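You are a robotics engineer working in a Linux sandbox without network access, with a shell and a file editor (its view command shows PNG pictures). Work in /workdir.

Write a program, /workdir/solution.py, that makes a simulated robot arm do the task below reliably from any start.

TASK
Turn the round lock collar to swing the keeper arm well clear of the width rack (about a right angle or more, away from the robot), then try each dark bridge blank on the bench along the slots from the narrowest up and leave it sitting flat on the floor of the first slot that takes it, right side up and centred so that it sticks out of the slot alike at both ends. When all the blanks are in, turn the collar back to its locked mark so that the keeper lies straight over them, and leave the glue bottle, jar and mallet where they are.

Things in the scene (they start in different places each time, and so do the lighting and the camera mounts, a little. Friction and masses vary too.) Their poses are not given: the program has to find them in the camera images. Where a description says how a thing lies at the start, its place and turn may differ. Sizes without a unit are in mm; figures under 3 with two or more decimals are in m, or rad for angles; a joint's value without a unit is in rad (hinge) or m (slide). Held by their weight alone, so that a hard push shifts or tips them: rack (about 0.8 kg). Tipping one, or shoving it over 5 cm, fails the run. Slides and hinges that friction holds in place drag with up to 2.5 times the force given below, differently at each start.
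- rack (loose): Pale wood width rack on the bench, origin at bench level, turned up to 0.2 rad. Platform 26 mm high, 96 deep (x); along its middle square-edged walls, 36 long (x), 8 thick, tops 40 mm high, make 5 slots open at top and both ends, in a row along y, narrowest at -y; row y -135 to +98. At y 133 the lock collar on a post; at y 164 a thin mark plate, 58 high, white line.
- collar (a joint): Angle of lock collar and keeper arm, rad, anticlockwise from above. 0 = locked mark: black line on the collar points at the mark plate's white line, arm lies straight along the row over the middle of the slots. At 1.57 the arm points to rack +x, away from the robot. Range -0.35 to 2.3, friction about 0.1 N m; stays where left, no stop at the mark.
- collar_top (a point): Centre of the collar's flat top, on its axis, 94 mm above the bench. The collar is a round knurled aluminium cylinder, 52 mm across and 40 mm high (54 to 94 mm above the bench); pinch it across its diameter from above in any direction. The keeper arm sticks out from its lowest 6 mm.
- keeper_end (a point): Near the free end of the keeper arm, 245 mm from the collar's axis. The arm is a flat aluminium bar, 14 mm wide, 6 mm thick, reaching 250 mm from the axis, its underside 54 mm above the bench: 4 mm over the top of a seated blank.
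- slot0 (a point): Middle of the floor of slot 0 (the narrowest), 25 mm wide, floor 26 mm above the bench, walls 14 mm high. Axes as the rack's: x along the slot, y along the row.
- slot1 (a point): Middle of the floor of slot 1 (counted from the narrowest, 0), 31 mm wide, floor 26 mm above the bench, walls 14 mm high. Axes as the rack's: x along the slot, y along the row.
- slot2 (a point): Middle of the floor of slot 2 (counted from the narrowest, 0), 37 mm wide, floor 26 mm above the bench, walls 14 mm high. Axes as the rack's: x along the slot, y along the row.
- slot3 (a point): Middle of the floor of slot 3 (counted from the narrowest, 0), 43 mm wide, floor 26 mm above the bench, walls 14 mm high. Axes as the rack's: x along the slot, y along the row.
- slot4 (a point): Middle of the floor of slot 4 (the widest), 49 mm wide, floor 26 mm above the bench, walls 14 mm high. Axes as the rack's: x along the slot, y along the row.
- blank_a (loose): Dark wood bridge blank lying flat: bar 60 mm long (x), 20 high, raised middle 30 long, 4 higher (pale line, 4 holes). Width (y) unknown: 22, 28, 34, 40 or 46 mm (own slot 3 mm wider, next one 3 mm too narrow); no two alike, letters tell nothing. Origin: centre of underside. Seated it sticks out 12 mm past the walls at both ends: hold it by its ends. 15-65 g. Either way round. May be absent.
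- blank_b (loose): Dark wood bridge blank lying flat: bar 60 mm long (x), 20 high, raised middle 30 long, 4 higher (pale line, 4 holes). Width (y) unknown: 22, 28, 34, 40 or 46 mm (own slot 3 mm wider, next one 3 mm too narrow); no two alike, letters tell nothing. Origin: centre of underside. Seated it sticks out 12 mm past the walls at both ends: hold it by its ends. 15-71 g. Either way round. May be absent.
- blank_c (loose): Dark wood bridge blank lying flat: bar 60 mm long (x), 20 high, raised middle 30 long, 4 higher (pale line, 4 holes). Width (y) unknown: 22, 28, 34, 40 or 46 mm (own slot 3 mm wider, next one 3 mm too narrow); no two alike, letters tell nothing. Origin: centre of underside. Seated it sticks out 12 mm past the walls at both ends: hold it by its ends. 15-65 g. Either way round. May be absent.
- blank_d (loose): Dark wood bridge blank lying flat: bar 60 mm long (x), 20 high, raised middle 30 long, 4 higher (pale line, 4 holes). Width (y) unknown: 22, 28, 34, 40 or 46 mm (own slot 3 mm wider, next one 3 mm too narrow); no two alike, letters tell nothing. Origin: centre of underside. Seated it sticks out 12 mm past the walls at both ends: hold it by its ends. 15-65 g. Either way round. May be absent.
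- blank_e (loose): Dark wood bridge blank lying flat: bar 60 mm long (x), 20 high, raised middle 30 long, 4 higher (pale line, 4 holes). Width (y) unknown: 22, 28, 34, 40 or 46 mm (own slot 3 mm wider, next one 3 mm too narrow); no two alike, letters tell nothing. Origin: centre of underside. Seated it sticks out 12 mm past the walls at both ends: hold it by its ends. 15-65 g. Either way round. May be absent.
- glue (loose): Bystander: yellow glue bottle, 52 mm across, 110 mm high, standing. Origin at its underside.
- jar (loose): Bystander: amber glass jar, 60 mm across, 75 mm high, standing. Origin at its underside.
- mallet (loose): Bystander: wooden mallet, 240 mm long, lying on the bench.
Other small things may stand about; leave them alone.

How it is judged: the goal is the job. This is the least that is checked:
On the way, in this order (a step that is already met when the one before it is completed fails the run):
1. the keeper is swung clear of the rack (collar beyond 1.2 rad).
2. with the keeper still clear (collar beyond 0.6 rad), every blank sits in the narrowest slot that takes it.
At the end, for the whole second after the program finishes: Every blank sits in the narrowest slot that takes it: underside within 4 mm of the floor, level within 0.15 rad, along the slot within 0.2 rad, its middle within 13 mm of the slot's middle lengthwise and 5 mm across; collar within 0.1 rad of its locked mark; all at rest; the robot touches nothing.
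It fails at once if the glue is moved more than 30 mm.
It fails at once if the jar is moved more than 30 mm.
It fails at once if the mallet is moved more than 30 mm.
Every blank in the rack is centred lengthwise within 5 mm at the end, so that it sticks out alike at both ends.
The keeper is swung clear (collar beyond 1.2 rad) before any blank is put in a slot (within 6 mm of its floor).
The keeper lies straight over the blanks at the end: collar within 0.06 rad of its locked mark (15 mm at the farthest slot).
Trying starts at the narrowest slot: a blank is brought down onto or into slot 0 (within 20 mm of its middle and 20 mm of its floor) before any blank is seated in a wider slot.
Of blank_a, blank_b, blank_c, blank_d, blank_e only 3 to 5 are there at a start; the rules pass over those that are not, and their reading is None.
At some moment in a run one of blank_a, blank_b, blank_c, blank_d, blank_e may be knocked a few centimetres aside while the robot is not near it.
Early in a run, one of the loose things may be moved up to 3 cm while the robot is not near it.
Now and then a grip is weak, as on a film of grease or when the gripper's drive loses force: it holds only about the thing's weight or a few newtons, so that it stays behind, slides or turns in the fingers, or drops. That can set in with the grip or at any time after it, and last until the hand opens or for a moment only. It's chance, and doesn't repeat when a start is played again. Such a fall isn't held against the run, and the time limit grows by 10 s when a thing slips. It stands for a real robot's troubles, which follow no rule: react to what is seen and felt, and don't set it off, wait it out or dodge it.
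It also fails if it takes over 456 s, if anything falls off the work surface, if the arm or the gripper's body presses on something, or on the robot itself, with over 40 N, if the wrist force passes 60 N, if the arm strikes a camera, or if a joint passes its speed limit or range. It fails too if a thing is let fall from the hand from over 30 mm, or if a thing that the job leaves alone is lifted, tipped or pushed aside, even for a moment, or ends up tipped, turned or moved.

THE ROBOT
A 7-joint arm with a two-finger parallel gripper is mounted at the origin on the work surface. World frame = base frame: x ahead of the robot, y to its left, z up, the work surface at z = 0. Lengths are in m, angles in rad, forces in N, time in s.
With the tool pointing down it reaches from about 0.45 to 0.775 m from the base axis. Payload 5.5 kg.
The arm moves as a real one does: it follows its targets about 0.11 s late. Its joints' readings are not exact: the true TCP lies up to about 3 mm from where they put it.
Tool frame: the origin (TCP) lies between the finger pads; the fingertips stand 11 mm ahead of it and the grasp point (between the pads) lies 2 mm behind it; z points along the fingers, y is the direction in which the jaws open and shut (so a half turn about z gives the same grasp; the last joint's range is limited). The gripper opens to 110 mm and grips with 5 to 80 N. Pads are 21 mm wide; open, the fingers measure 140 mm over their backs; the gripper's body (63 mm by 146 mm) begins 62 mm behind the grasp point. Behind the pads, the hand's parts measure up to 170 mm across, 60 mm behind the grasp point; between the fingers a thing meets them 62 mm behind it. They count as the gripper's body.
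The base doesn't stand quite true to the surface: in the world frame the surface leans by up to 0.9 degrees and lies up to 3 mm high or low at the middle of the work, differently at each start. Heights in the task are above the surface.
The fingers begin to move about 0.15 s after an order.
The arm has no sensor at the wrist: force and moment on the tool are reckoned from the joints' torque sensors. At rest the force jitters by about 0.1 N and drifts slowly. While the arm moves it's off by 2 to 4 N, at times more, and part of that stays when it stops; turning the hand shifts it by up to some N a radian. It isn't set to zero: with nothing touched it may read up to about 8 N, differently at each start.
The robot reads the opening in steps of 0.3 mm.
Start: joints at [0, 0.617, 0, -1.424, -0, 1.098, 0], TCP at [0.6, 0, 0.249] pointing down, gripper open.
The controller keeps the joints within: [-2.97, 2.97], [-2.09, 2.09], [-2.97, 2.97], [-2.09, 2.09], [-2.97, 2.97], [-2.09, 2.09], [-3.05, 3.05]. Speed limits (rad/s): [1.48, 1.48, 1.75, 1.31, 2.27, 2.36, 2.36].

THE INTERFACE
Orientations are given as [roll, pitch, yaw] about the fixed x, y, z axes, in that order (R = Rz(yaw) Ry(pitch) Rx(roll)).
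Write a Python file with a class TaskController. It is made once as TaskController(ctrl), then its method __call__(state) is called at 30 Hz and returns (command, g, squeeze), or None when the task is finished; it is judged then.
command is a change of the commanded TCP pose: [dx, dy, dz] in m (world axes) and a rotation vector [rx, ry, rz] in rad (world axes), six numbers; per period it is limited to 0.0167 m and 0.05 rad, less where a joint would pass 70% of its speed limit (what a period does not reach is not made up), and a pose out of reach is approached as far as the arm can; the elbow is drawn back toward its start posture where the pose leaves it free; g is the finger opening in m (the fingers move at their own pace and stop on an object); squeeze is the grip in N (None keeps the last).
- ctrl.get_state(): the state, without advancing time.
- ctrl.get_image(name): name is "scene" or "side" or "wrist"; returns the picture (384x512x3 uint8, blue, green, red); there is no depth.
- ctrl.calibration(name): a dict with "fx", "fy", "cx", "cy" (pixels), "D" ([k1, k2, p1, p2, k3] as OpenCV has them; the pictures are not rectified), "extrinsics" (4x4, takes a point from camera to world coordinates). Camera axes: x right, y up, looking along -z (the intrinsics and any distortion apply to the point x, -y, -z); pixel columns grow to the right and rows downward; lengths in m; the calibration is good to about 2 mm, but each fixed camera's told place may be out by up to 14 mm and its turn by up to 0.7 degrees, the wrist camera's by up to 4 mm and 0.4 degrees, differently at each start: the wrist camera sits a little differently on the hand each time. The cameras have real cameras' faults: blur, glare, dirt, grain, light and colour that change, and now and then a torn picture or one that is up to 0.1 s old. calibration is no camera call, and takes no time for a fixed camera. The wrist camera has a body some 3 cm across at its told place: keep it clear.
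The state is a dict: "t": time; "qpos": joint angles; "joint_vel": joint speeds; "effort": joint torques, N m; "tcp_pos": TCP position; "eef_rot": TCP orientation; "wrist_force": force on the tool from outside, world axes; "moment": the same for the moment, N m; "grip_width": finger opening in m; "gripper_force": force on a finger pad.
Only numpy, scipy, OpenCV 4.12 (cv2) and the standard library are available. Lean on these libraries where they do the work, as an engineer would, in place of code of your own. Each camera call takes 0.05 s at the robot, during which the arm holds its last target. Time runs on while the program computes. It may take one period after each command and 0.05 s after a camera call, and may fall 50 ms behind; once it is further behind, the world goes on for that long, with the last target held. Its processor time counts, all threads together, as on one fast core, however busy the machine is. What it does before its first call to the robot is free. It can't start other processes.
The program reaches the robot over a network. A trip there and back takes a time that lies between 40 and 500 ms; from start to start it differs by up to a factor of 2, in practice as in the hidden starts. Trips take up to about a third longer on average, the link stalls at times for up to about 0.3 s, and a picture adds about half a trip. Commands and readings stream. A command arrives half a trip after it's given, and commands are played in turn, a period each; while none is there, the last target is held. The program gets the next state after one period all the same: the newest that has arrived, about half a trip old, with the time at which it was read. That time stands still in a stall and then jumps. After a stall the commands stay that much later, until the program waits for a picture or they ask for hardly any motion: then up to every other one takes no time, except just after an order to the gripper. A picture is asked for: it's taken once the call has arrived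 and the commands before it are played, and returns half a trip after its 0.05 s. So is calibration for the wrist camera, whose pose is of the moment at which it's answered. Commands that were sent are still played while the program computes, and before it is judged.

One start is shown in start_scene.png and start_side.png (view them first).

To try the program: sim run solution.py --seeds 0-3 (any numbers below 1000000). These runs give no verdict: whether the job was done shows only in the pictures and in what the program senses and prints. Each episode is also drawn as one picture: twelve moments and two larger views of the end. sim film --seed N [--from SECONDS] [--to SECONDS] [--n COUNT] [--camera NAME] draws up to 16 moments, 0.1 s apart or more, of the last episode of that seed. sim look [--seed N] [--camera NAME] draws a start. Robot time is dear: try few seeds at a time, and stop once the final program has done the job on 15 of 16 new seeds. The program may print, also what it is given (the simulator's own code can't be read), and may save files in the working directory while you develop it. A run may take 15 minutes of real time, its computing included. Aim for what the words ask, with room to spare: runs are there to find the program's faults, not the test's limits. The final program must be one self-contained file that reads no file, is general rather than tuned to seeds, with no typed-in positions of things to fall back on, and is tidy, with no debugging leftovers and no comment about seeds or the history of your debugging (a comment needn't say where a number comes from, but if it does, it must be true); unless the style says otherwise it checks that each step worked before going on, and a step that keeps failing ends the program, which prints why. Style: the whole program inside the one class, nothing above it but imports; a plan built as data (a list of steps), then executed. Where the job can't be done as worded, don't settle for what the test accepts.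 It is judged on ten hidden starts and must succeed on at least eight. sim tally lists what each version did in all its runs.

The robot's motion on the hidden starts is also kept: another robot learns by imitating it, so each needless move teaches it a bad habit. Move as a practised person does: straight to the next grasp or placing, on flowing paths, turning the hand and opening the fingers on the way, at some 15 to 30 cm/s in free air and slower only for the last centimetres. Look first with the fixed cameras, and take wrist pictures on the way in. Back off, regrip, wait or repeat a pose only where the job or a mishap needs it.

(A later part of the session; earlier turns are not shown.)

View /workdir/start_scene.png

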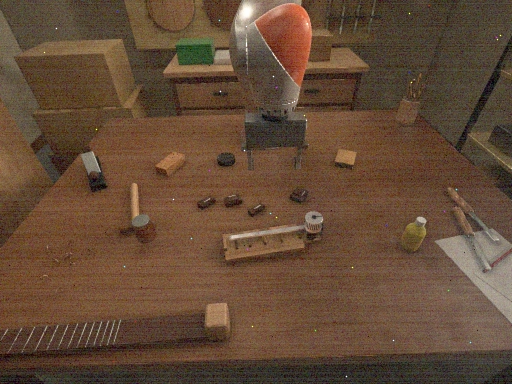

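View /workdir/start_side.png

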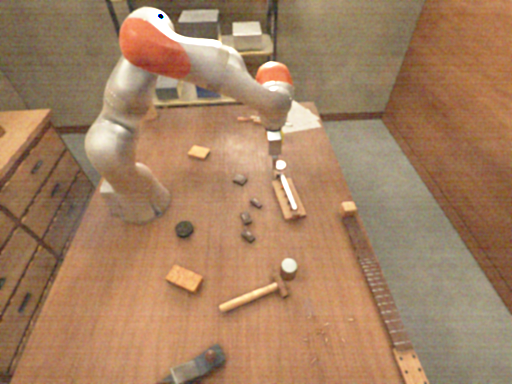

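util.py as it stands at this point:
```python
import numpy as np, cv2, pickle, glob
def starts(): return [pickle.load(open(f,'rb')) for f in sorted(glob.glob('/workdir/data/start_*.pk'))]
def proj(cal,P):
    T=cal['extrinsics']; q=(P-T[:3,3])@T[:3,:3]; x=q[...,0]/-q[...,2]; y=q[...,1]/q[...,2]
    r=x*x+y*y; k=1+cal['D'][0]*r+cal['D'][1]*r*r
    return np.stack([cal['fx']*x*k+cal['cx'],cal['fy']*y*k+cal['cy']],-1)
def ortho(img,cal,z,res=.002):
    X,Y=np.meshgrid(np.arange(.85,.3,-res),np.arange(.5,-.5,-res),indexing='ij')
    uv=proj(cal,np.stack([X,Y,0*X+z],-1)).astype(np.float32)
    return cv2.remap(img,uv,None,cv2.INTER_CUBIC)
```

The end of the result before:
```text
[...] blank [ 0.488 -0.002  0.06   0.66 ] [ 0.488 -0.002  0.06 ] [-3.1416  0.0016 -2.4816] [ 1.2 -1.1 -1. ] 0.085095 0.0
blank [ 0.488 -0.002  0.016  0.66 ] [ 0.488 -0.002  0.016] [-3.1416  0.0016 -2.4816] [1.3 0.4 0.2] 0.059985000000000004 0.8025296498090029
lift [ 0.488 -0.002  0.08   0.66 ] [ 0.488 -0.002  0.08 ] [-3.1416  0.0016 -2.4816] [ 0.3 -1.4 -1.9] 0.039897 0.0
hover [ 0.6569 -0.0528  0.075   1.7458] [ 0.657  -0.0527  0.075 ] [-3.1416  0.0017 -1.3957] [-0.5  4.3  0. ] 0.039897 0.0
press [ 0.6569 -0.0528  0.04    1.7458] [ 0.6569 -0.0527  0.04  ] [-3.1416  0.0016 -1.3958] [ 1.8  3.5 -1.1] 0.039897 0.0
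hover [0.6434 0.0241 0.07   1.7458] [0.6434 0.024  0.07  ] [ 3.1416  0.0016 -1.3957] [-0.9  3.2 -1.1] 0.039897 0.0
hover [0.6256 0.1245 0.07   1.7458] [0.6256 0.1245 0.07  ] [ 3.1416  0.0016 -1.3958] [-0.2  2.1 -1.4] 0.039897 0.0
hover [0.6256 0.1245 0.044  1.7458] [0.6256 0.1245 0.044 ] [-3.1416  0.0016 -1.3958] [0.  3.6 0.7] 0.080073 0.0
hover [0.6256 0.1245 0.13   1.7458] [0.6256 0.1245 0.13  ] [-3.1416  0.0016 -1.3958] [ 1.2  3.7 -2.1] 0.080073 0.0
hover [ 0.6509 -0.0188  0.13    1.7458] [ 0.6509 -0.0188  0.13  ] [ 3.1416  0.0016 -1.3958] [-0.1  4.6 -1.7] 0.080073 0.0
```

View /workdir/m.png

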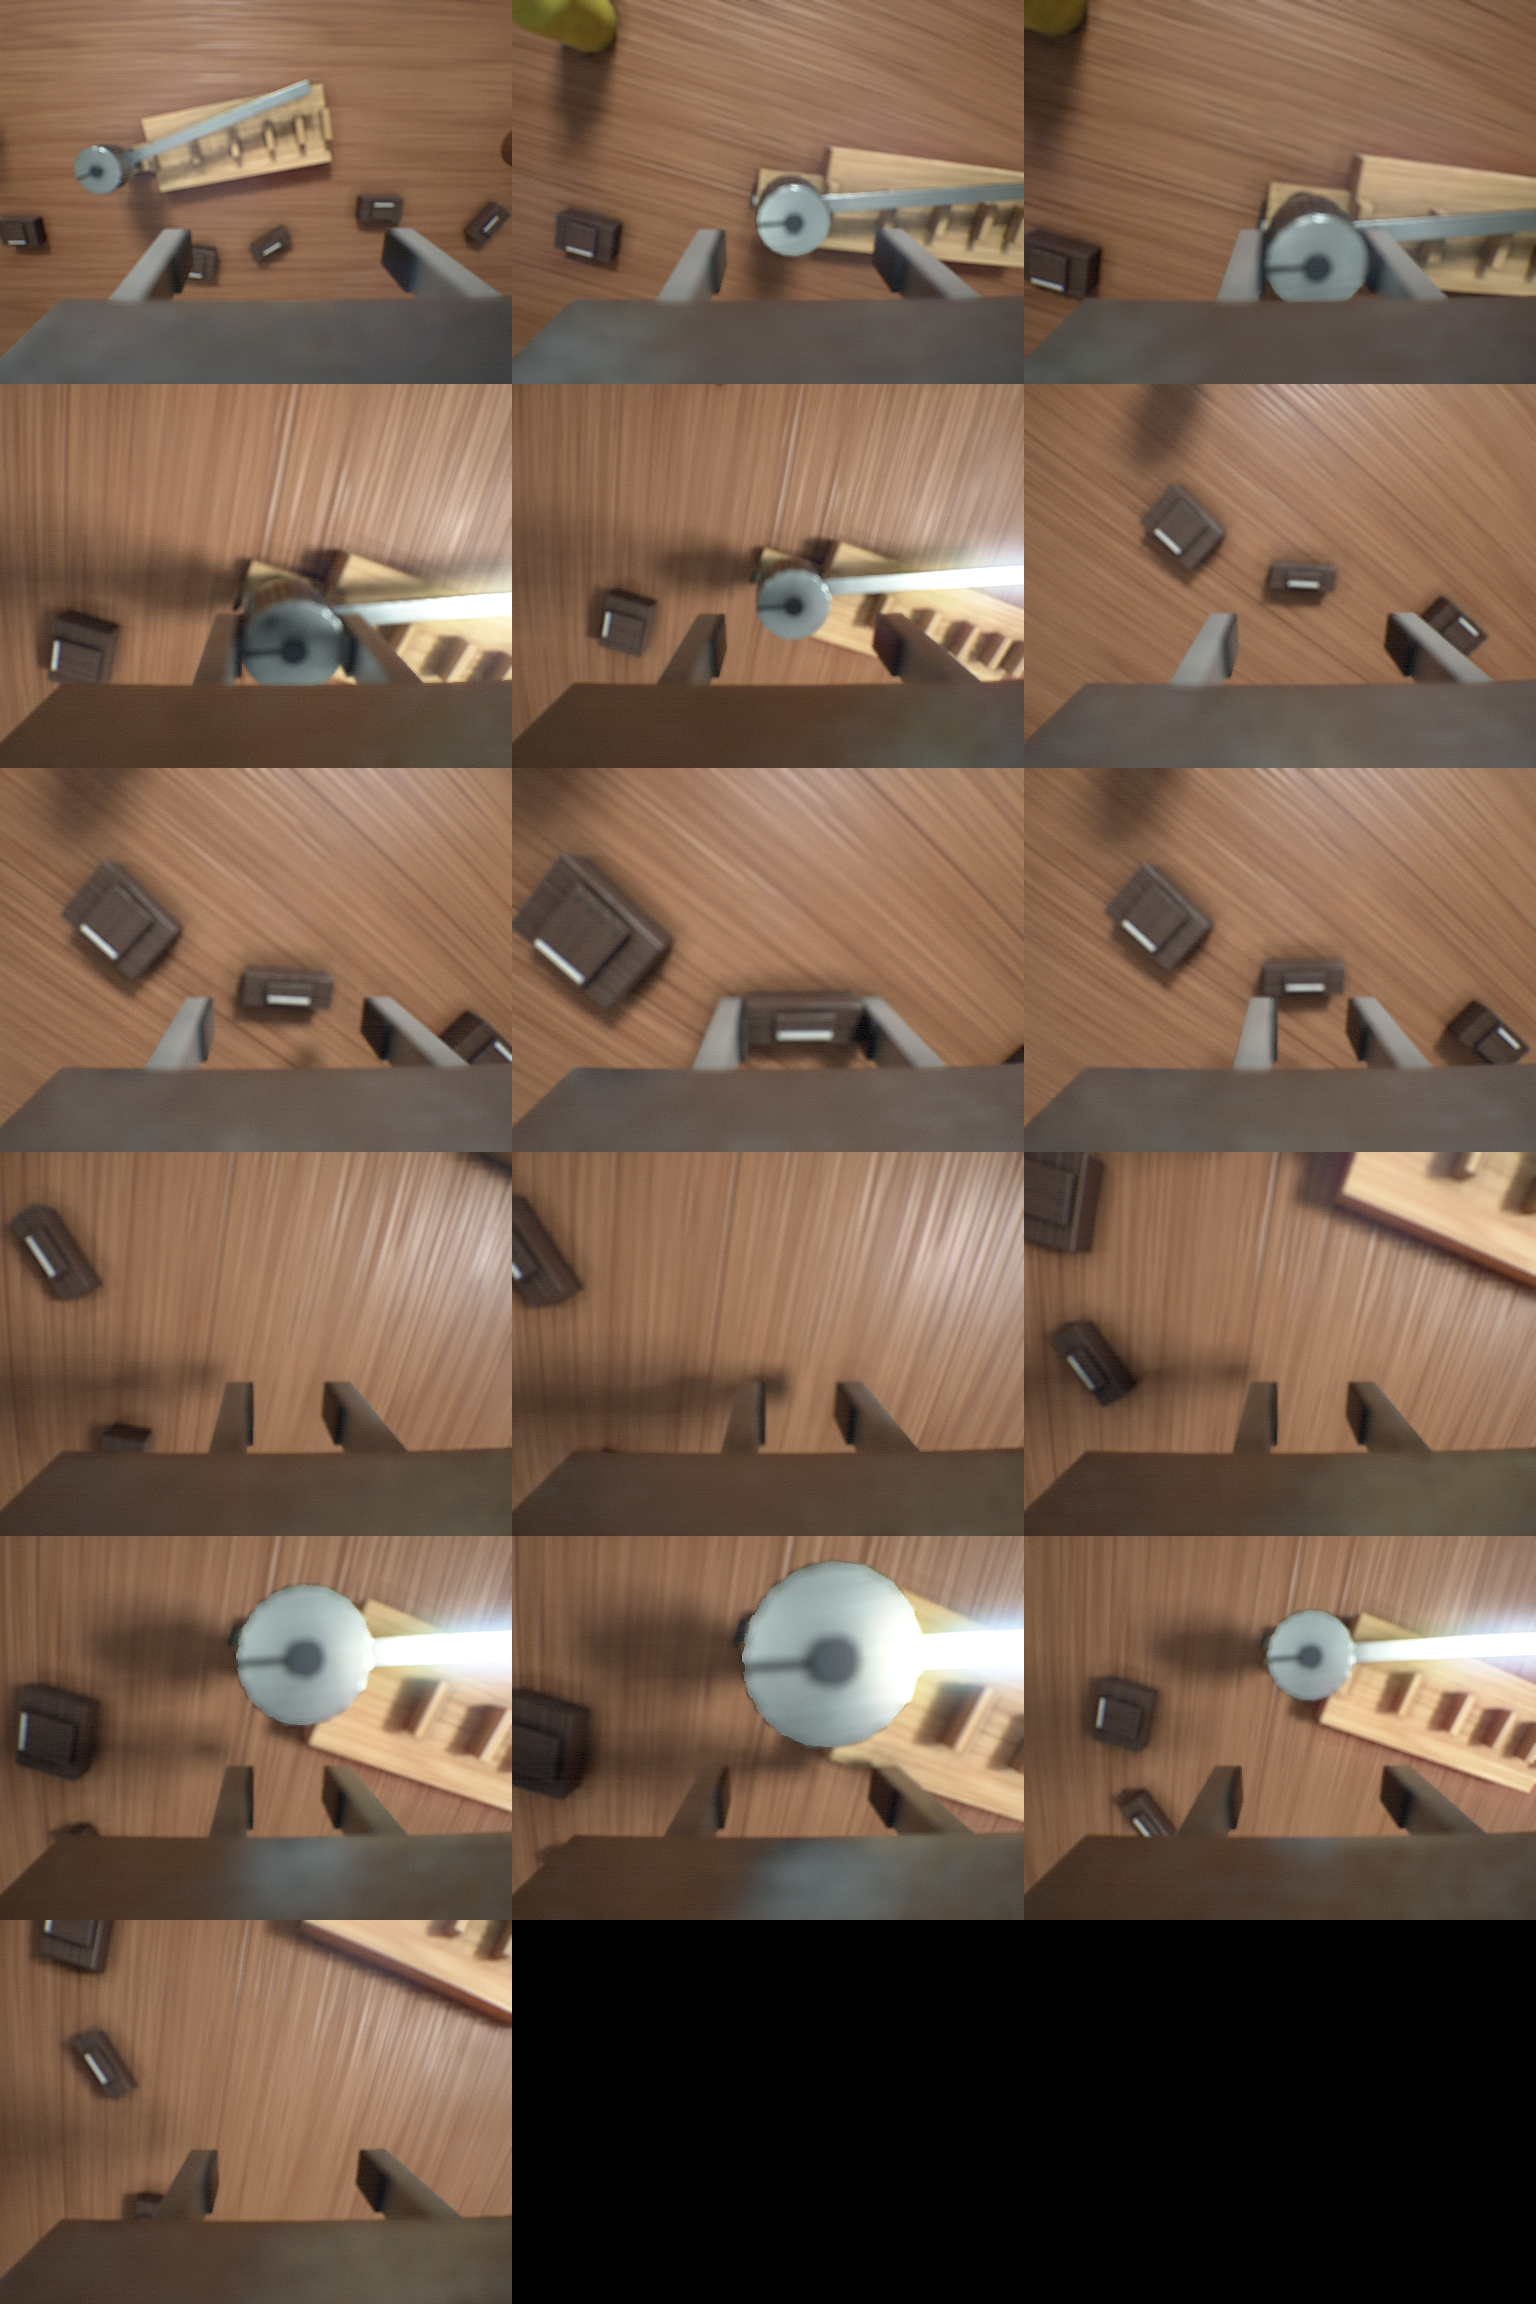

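```bash
cd /workdir; python3 -c "
from util import *
log,pics=pickle.load(open('data/probe2.pk','rb'))
np.set_printoptions(precision=4,suppress=True,linewidth=200)
for i,(t,p,st) in enumerate(log):
  if t in('collar','turn','blank','lift') and i%4==0: print(i,t,round(st['t'],2),p,st['tcp_pos'],round(st['eef_rot'][2],3),st['wrist_force'].round(1),st['moment'].round(2),round(st['grip_width'],4),round(st['gripper_force'],1))
"; sim film --seed 1 --from 5 --to 11 --n 12 --camera scene
```

```text
12 collar 1.04 [0.6004 0.0049 0.2457 0.0076] [0.6    0.     0.2485] 3.142 [-0.3 -3.5 -1. ] [-0.11 -0.07  0.27] 0.1099 0.0
16 collar 1.2 [0.6013 0.0182 0.2382 0.0285] [ 0.6    -0.      0.2485] 3.142 [-0.3 -3.3 -1. ] [-0.11 -0.08  0.27] 0.1099 0.0
20 collar 1.27 [0.6028 0.0379 0.227  0.0595] [0.6    0.     0.2485] -3.142 [-0.3 -3.5 -0.6] [-0.11 -0.06  0.27] 0.1099 0.0
24 collar 1.47 [0.6046 0.062  0.2133 0.0974] [0.6002 0.0023 0.2472] -3.138 [-0.3 -4.5 -0.1] [-0.16 -0.03  0.31] 0.101 0.0
28 collar 1.62 [0.6065 0.0887 0.1981 0.1393] [0.6009 0.0113 0.2421] -3.124 [ 0.8 -3.6  0.3] [-0.15 -0.06  0.2 ] 0.0857 0.0
32 collar 1.69 [0.6085 0.1158 0.1827 0.1819] [0.6016 0.0197 0.2373] -3.111 [ 0.7 -4.1  0. ] [-0.15 -0.06  0.24] 0.0851 0.0
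36 collar 1.88 [0.6104 0.1415 0.1681 0.2222] [0.6038 0.0496 0.2203] -3.064 [-0.1 -3.5  0.2] [-0.11 -0.02  0.25] 0.0851 0.0
40 collar 1.99 [0.612  0.1637 0.1555 0.2571] [0.6053 0.0701 0.2087] -3.031 [ 0.7 -2.7  1. ] [-0.07  0.07  0.2 ] 0.0851 0.0
44 collar 2.15 [0.6132 0.1804 0.146  0.2834] [0.6077 0.1019 0.1906] -2.981 [-0.  -2.6 -1.7] [-0.09 -0.13  0.24] 0.0851 0.0
48 collar 2.27 [0.6139 0.1897 0.1407 0.298 ] [0.6095 0.1268 0.1765] -2.942 [ 1.1 -1.8 -0.7] [-0.04 -0.09  0.17] 0.0851 0.0
52 collar 2.41 [0.614 0.191 0.14  0.3  ] [0.6112 0.151  0.1627] -2.904 [ 0.9 -0.1 -1.6] [ 0.01 -0.13  0.04] 0.0851 0.0
56 collar 2.53 [0.614 0.191 0.14  0.3  ] [0.6125 0.1699 0.1521] -2.875 [-0.2 -1.  -1.7] [-0.   -0.12  0.17] 0.0851 0.0
60 collar 2.63 [0.614  0.191  0.1387 0.3   ] [0.6132 0.1811 0.1456] -2.857 [ 0.5 -0.4 -1.6] [ 0.03 -0.11  0.1 ] 0.0851 0.0
64 collar 3.63 [0.614  0.191  0.1154 0.3   ] [0.614 0.191 0.14 ] -2.842 [ 0.1 -1.2 -1.4] [-0.02 -0.13  0.1 ] 0.0851 0.0
68 collar 3.84 [0.614 0.191 0.088 0.3  ] [0.614 0.191 0.14 ] -2.842 [-0.  -1.3 -1.4] [-0.02 -0.13  0.1 ] 0.0851 0.0
72 collar 3.98 [0.614 0.191 0.083 0.3  ] [0.6142 0.191  0.1382] -2.842 [-0.3 -0.9  1.8] [-0.03 -0.1   0.09] 0.0851 0.0
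76 collar 4.1 [0.614 0.191 0.083 0.3  ] [0.6144 0.1911 0.1231] -2.842 [ 0.6 -0.1 -0.6] [-0.   -0.21  0.01] 0.0851 0.0
80 collar 4.25 [0.614 0.191 0.083 0.3  ] [0.614  0.191  0.0956] -2.842 [ 0.7 -1.7 -2.7] [-0.03 -0.1   0.12] 0.0851 0.0
84 collar 4.38 [0.614 0.191 0.083 0.3  ] [0.6138 0.1909 0.0844] -2.842 [-0.5 -0.6 -2.6] [-0.01 -0.1   0.04] 0.0851 0.0
88 collar 4.52 [0.614 0.191 0.083 0.3  ] [0.614  0.191  0.0831] -2.842 [-0.3 -1.5 -1.5] [-0.04 -0.12  0.12] 0.0561 0.0
92 collar 4.64 [0.614 0.191 0.083 0.3  ] [0.614  0.191  0.0831] -2.842 [-1.8 -1.4  0.9] [0.04 0.14 0.1 ] 0.0516 30.0
96 collar 4.78 [0.614 0.191 0.083 0.3  ] [0.614  0.191  0.0831] -2.842 [-1.7 -1.2  0.8] [0.03 0.16 0.1 ] 0.0516 30.0
100 collar 4.88 [0.614 0.191 0.083 0.3  ] [0.614  0.191  0.0831] -2.842 [-1.9 -1.4  0.7] [0.03 0.16 0.11] 0.0516 30.0
104 turn 5.04 [0.614  0.191  0.083  0.3009] [0.614  0.191  0.0831] -2.842 [-1.9 -1.3  1.1] [0.04 0.17 0.1 ] 0.0516 30.0
108 turn 6.07 [0.614  0.191  0.083  0.3211] [0.614  0.191  0.0831] -2.842 [-1.9 -1.6  0.8] [-0.04  0.15  0.13] 0.0516 30.0
112 turn 6.18 [0.614  0.191  0.083  0.3657] [0.614  0.191  0.0831] -2.842 [-1.8 -1.7  1. ] [-0.04  0.15  0.13] 0.0516 30.0
116 turn 6.33 [0.614  0.191  0.083  0.4315] [0.614  0.191  0.0831] -2.84 [-1.8 -1.4  0.9] [ 0.01  0.17 -0.13] 0.0516 30.0
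120 turn 6.46 [0.614 0.191 0.083 0.515] [0.614  0.191  0.0831] -2.833 [-2.2 -1.6  1.1] [ 0.01  0.17 -0.13] 0.0516 30.0
124 turn 6.58 [0.614  0.191  0.083  0.6132] [0.614  0.191  0.0831] -2.811 [-1.3 -1.4  1.4] [ 0.02  0.18 -0.16] 0.0516 30.0
128 turn 6.72 [0.614  0.191  0.083  0.7227] [0.614  0.191  0.0831] -2.756 [-0.7 -2.1  2.6] [ 0.06  0.32 -0.17] 0.0516 30.0
132 turn 6.84 [0.614  0.191  0.083  0.8404] [0.614  0.1909 0.0831] -2.694 [-0.2 -1.5  2.4] [ 0.13  0.32 -0.24] 0.0516 30.0
136 turn 7.0 [0.614  0.191  0.083  0.9629] [0.6139 0.191  0.0831] -2.591 [ 1.3 -1.1  4.4] [ 0.35  0.61 -0.17] 0.0516 30.0
140 turn 7.12 [0.614  0.191  0.083  1.0871] [0.6139 0.1911 0.0831] -2.502 [-0.1 -0.5  4.2] [ 0.67  0.71 -0.07] 0.0516 30.1
144 turn 7.26 [0.614  0.191  0.083  1.2096] [0.6139 0.1912 0.0831] -2.383 [-0.1  0.4  4. ] [ 0.88  0.79 -0.11] 0.0516 30.1
148 turn 7.38 [0.614  0.191  0.083  1.3273] [0.6139 0.1912 0.0831] -2.279 [0.1 0.6 5.6] [ 0.9   0.98 -0.07] 0.0516 30.1
152 turn 7.53 [0.614  0.191  0.083  1.4368] [0.6139 0.1912 0.0831] -2.133 [-1.2  2.5  5.5] [ 0.97  1.13 -0.24] 0.0516 30.1
156 turn 7.62 [0.614 0.191 0.083 1.535] [0.6139 0.1912 0.0832] -2.048 [0.1 2.9 5.6] [ 0.98  1.15 -0.16] 0.0516 30.1
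160 turn 7.78 [0.614  0.191  0.083  1.6185] [0.6139 0.1912 0.0832] -1.904 [0.6 2.8 7.8] [ 0.77  1.33 -0.09] 0.0516 30.1
164 turn 7.92 [0.614  0.191  0.083  1.6843] [0.6139 0.1912 0.0832] -1.788 [-0.4  2.7  7.3] [ 0.75  1.39 -0.12] 0.0516 30.1
168 turn 8.04 [0.614  0.191  0.083  1.7289] [0.6139 0.1912 0.0832] -1.688 [-0.1  2.4  7.4] [ 0.47  1.33 -0.01] 0.0516 30.1
172 turn 8.19 [0.614  0.191  0.083  1.7491] [0.6138 0.1911 0.0831] -1.584 [0.3 3.9 7.5] [ 0.34  1.36 -0.07] 0.0516 30.1
176 turn 8.31 [0.614 0.191 0.083 1.75 ] [0.6138 0.1911 0.0832] -1.518 [-0.8  3.3  7.3] [ 0.28  1.38 -0.14] 0.0516 30.1
180 turn 8.46 [0.614 0.191 0.083 1.75 ] [0.6138 0.1911 0.0831] -1.45 [-1.5  3.7  6.8] [ 0.26  1.37 -0.17] 0.0516 30.1
184 turn 9.48 [0.614 0.191 0.083 1.75 ] [0.6138 0.1911 0.0831] -1.392 [-2.   4.6  6.8] [ 0.27  1.35 -0.19] 0.0516 30.1
188 turn 9.68 [0.614 0.191 0.083 1.75 ] [0.6138 0.1911 0.0831] -1.392 [-1.9  4.6  6.6] [ 0.26  1.36 -0.19] 0.0516 30.1
192 turn 9.83 [0.614 0.191 0.083 1.75 ] [0.6138 0.1911 0.0831] -1.392 [-1.9  4.5  6.6] [ 0.27  1.37 -0.19] 0.0516 30.1
196 turn 9.94 [0.614 0.191 0.083 1.75 ] [0.6138 0.1911 0.0831] -1.392 [-2.2  4.8  6.7] [ 0.3   1.38 -0.21] 0.0516 30.1
200 turn 10.08 [0.614 0.191 0.083 1.75 ] [0.6139 0.191  0.0831] -1.392 [0.5 3.4 0.5] [ 0.06 -0.04 -0.04] 0.0564 0.0
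204 turn 10.2 [0.614  0.191  0.1001 1.75  ] [0.614 0.191 0.083] -1.392 [-0.   3.1  0.6] [ 0.04  0.   -0.04] 0.0815 0.0
208 turn 10.36 [0.614  0.191  0.1296 1.75  ] [0.614 0.191 0.083] -1.392 [-0.3  3.3  0.5] [ 0.04  0.   -0.04] 0.0848 0.0
212 turn 10.47 [0.614 0.191 0.14  1.75 ] [0.614 0.191 0.083] -1.392 [-0.2  3.3  0.4] [ 0.04  0.   -0.04] 0.0851 0.0
216 turn 10.61 [0.614 0.191 0.14  1.75 ] [0.6138 0.1909 0.0848] -1.392 [ 0.7  3.1 -3.7] [ 0.14 -0.02  0.04] 0.0851 0.0
220 turn 10.76 [0.614 0.191 0.14  1.75 ] [0.6139 0.1909 0.1065] -1.392 [ 0.8  2.3 -2.8] [ 0.21 -0.05  0.07] 0.0851 0.0
224 blank 11.8 [0.612  0.1879 0.1398 1.7323] [0.614 0.191 0.14 ] -1.392 [ 1.8  3.5 -2.4] [ 0.29 -0.08  0.11] 0.0851 0.0
228 blank 11.93 [0.6063 0.1791 0.1394 1.683 ] [0.614 0.191 0.14 ] -1.392 [ 1.9  3.6 -2.4] [ 0.29 -0.07  0.12] 0.0851 0.0
232 blank 12.07 [0.5975 0.1658 0.1387 1.6077] [0.614  0.1909 0.14  ] -1.392 [ 2.1  3.3 -2.3] [ 0.28 -0.09  0.13] 0.0851 0.0
236 blank 12.19 [0.5865 0.1489 0.1378 1.512 ] [0.6128 0.1893 0.1399] -1.401 [ 2.3  4.4 -2.1] [ 0.3  -0.09  0.14] 0.0851 0.0
240 blank 12.31 [0.5737 0.1293 0.1368 1.4015] [0.61   0.1848 0.1397] -1.427 [ 1.6  3.5 -0.3] [ 0.08 -0.04  0.08] 0.0851 0.0
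244 blank 12.46 [0.5599 0.1081 0.1357 1.2819] [0.6035 0.175  0.1391] -1.483 [1.3 4.3 0.8] [ 0.08 -0.04  0.03] 0.0851 0.0
248 blank 12.6 [0.5457 0.0863 0.1346 1.1588] [0.5935 0.1597 0.1383] -1.569 [1.1 4.7 0.4] [ 0.11 -0.04 -0.03] 0.0851 0.0
252 blank 12.72 [0.5317 0.0649 0.1335 1.0378] [0.5827 0.1429 0.1375] -1.663 [ 1.   3.4 -0.1] [ 0.1  -0.04 -0.03] 0.0851 0.0
256 blank 12.83 [0.5186 0.0448 0.1324 0.9245] [0.5722 0.1268 0.1367] -1.754 [ 3.3  2.5 -1.1] [ 0.15 -0.14  0.16] 0.0851 0.0
260 blank 12.92 [0.507  0.0271 0.1315 0.8246] [0.5636 0.1136 0.136 ] -1.828 [ 2.7  2.5 -1.4] [ 0.19 -0.15  0.09] 0.0851 0.0
264 blank 13.12 [0.4977 0.0128 0.1308 0.7436] [0.5424 0.0811 0.1343] -2.012 [ 2.   1.6 -1.2] [ 0.11 -0.12  0.03] 0.0851 0.0
268 blank 13.27 [0.4912 0.0028 0.1303 0.6873] [0.527  0.0575 0.1331] -2.145 [ 2.9  2.1 -0.6] [ 0.06 -0.1   0.02] 0.0851 0.0
272 blank 13.39 [ 0.4881 -0.0018  0.13    0.6611] [0.5152 0.0394 0.1322] -2.247 [ 2.4  0.7 -0.1] [-0.01 -0.05  0.06] 0.0851 0.0
276 blank 13.53 [ 0.488 -0.002  0.13   0.66 ] [0.5037 0.0218 0.1312] -2.346 [ 2.7  0.4 -0.6] [ 0.02 -0.12  0.07] 0.0851 0.0
280 blank 13.65 [ 0.488 -0.002  0.13   0.66 ] [0.4962 0.0104 0.1307] -2.411 [ 2.1 -0.6 -1.6] [-0.01 -0.15  0.07] 0.0851 0.0
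284 blank 14.69 [ 0.488  -0.002   0.1255  0.66  ] [ 0.488 -0.002  0.13 ] -2.482 [ 2.1  1.1 -2.7] [ 0.1  -0.25 -0.03] 0.0851 0.0
288 blank 14.81 [ 0.488 -0.002  0.099  0.66 ] [ 0.488 -0.002  0.13 ] -2.482 [ 2.2  1.2 -2.7] [ 0.11 -0.24 -0.04] 0.0851 0.0
292 blank 14.94 [ 0.488  -0.002   0.0695  0.66  ] [ 0.488 -0.002  0.13 ] -2.482 [ 2.   1.4 -2.5] [ 0.11 -0.25 -0.04] 0.0851 0.0
296 blank 15.09 [ 0.488 -0.002  0.06   0.66 ] [ 0.4881 -0.002   0.1288] -2.482 [1.7 0.4 0.4] [ 0.07 -0.19  0.01] 0.0851 0.0
300 blank 15.22 [ 0.488 -0.002  0.06   0.66 ] [ 0.4884 -0.002   0.1155] -2.482 [ 1.8 -0.1  0.5] [ 0.04 -0.18  0.08] 0.0851 0.0
304 blank 15.35 [ 0.488 -0.002  0.06   0.66 ] [ 0.4883 -0.002   0.0874] -2.482 [ 2.4 -1.  -1.2] [-0.01 -0.11  0.14] 0.0851 0.0
308 blank 16.39 [ 0.488  -0.002   0.0538  0.66  ] [ 0.488 -0.002  0.06 ] -2.482 [ 1.  -1.1 -1.1] [ 0.01 -0.11  0.13] 0.0851 0.0
312 blank 16.52 [ 0.488  -0.002   0.0399  0.66  ] [ 0.488 -0.002  0.06 ] -2.482 [ 1.1 -1.2 -1.2] [ 0.   -0.12  0.13] 0.0851 0.0
316 blank 16.65 [ 0.488  -0.002   0.0252  0.66  ] [ 0.488  -0.002   0.0599] -2.482 [ 1.1 -1.1 -0.7] [ 0.01 -0.1   0.12] 0.0851 0.0
320 blank 16.76 [ 0.488  -0.002   0.0164  0.66  ] [ 0.4881 -0.002   0.0574] -2.482 [ 1.2 -1.4  0.2] [-0.01 -0.09  0.13] 0.0851 0.0
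324 blank 16.84 [ 0.488 -0.002  0.016  0.66 ] [ 0.4881 -0.002   0.0516] -2.482 [ 1.  -0.7  0.2] [-0.01 -0.05  0.08] 0.0851 0.0
328 blank 17.0 [ 0.488 -0.002  0.016  0.66 ] [ 0.4881 -0.002   0.0352] -2.482 [ 0.6 -0.9 -0.5] [-0.01 -0.05  0.09] 0.0851 0.0
332 blank 17.11 [ 0.488 -0.002  0.016  0.66 ] [ 0.488  -0.002   0.0245] -2.482 [ 1.2 -0.5 -1.2] [-0.   -0.04  0.07] 0.0851 0.0
336 blank 17.32 [ 0.488 -0.002  0.016  0.66 ] [ 0.4879 -0.002   0.0164] -2.482 [ 1.3  0.4 -0.1] [ 0.   -0.03  0.01] 0.0851 0.0
340 blank 17.45 [ 0.488 -0.002  0.016  0.66 ] [ 0.488  -0.002   0.0161] -2.482 [0.7 0.5 3.2] [-0.01  0.06  0.04] 0.0603 29.8
344 blank 17.59 [ 0.488 -0.002  0.016  0.66 ] [ 0.488  -0.002   0.0161] -2.482 [0.6 0.3 3.5] [-0.01  0.14  0.04] 0.0603 29.8
348 blank 17.72 [ 0.488 -0.002  0.016  0.66 ] [ 0.488 -0.002  0.016] -2.482 [ 1.3  0.4 -0.1] [ 0.   -0.03  0.  ] 0.06 1.0
352 blank 17.87 [ 0.488 -0.002  0.016  0.66 ] [ 0.488 -0.002  0.016] -2.482 [1.4 0.4 0.1] [ 0.   -0.03 -0.  ] 0.06 0.8
356 lift 18.94 [ 0.488  -0.002   0.0207  0.66  ] [ 0.488 -0.002  0.016] -2.482 [1.3 0.1 0. ] [-0.02 -0.04  0.01] 0.06 0.8
360 lift 19.07 [ 0.488 -0.002  0.048  0.66 ] [ 0.488 -0.002  0.016] -2.482 [1.3 0.2 0.1] [-0.02 -0.04  0.01] 0.06 0.8
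364 lift 19.17 [ 0.488  -0.002   0.0753  0.66  ] [ 0.488 -0.002  0.016] -2.482 [ 1.2  0.1 -0. ] [-0.02 -0.04  0.01] 0.06 0.8
368 lift 19.3 [ 0.488 -0.002  0.08   0.66 ] [ 0.4879 -0.002   0.0173] -2.482 [ 1.7  0.2 -2.6] [ 0.03 -0.15  0.02] 0.06 0.8
372 lift 19.46 [ 0.488 -0.002  0.08   0.66 ] [ 0.4878 -0.002   0.0376] -2.482 [ 2.2 -1.5 -3. ] [ 0.01 -0.18  0.18] 0.0522 0.0
picture: /workdir/pics/part_0_1.png
```

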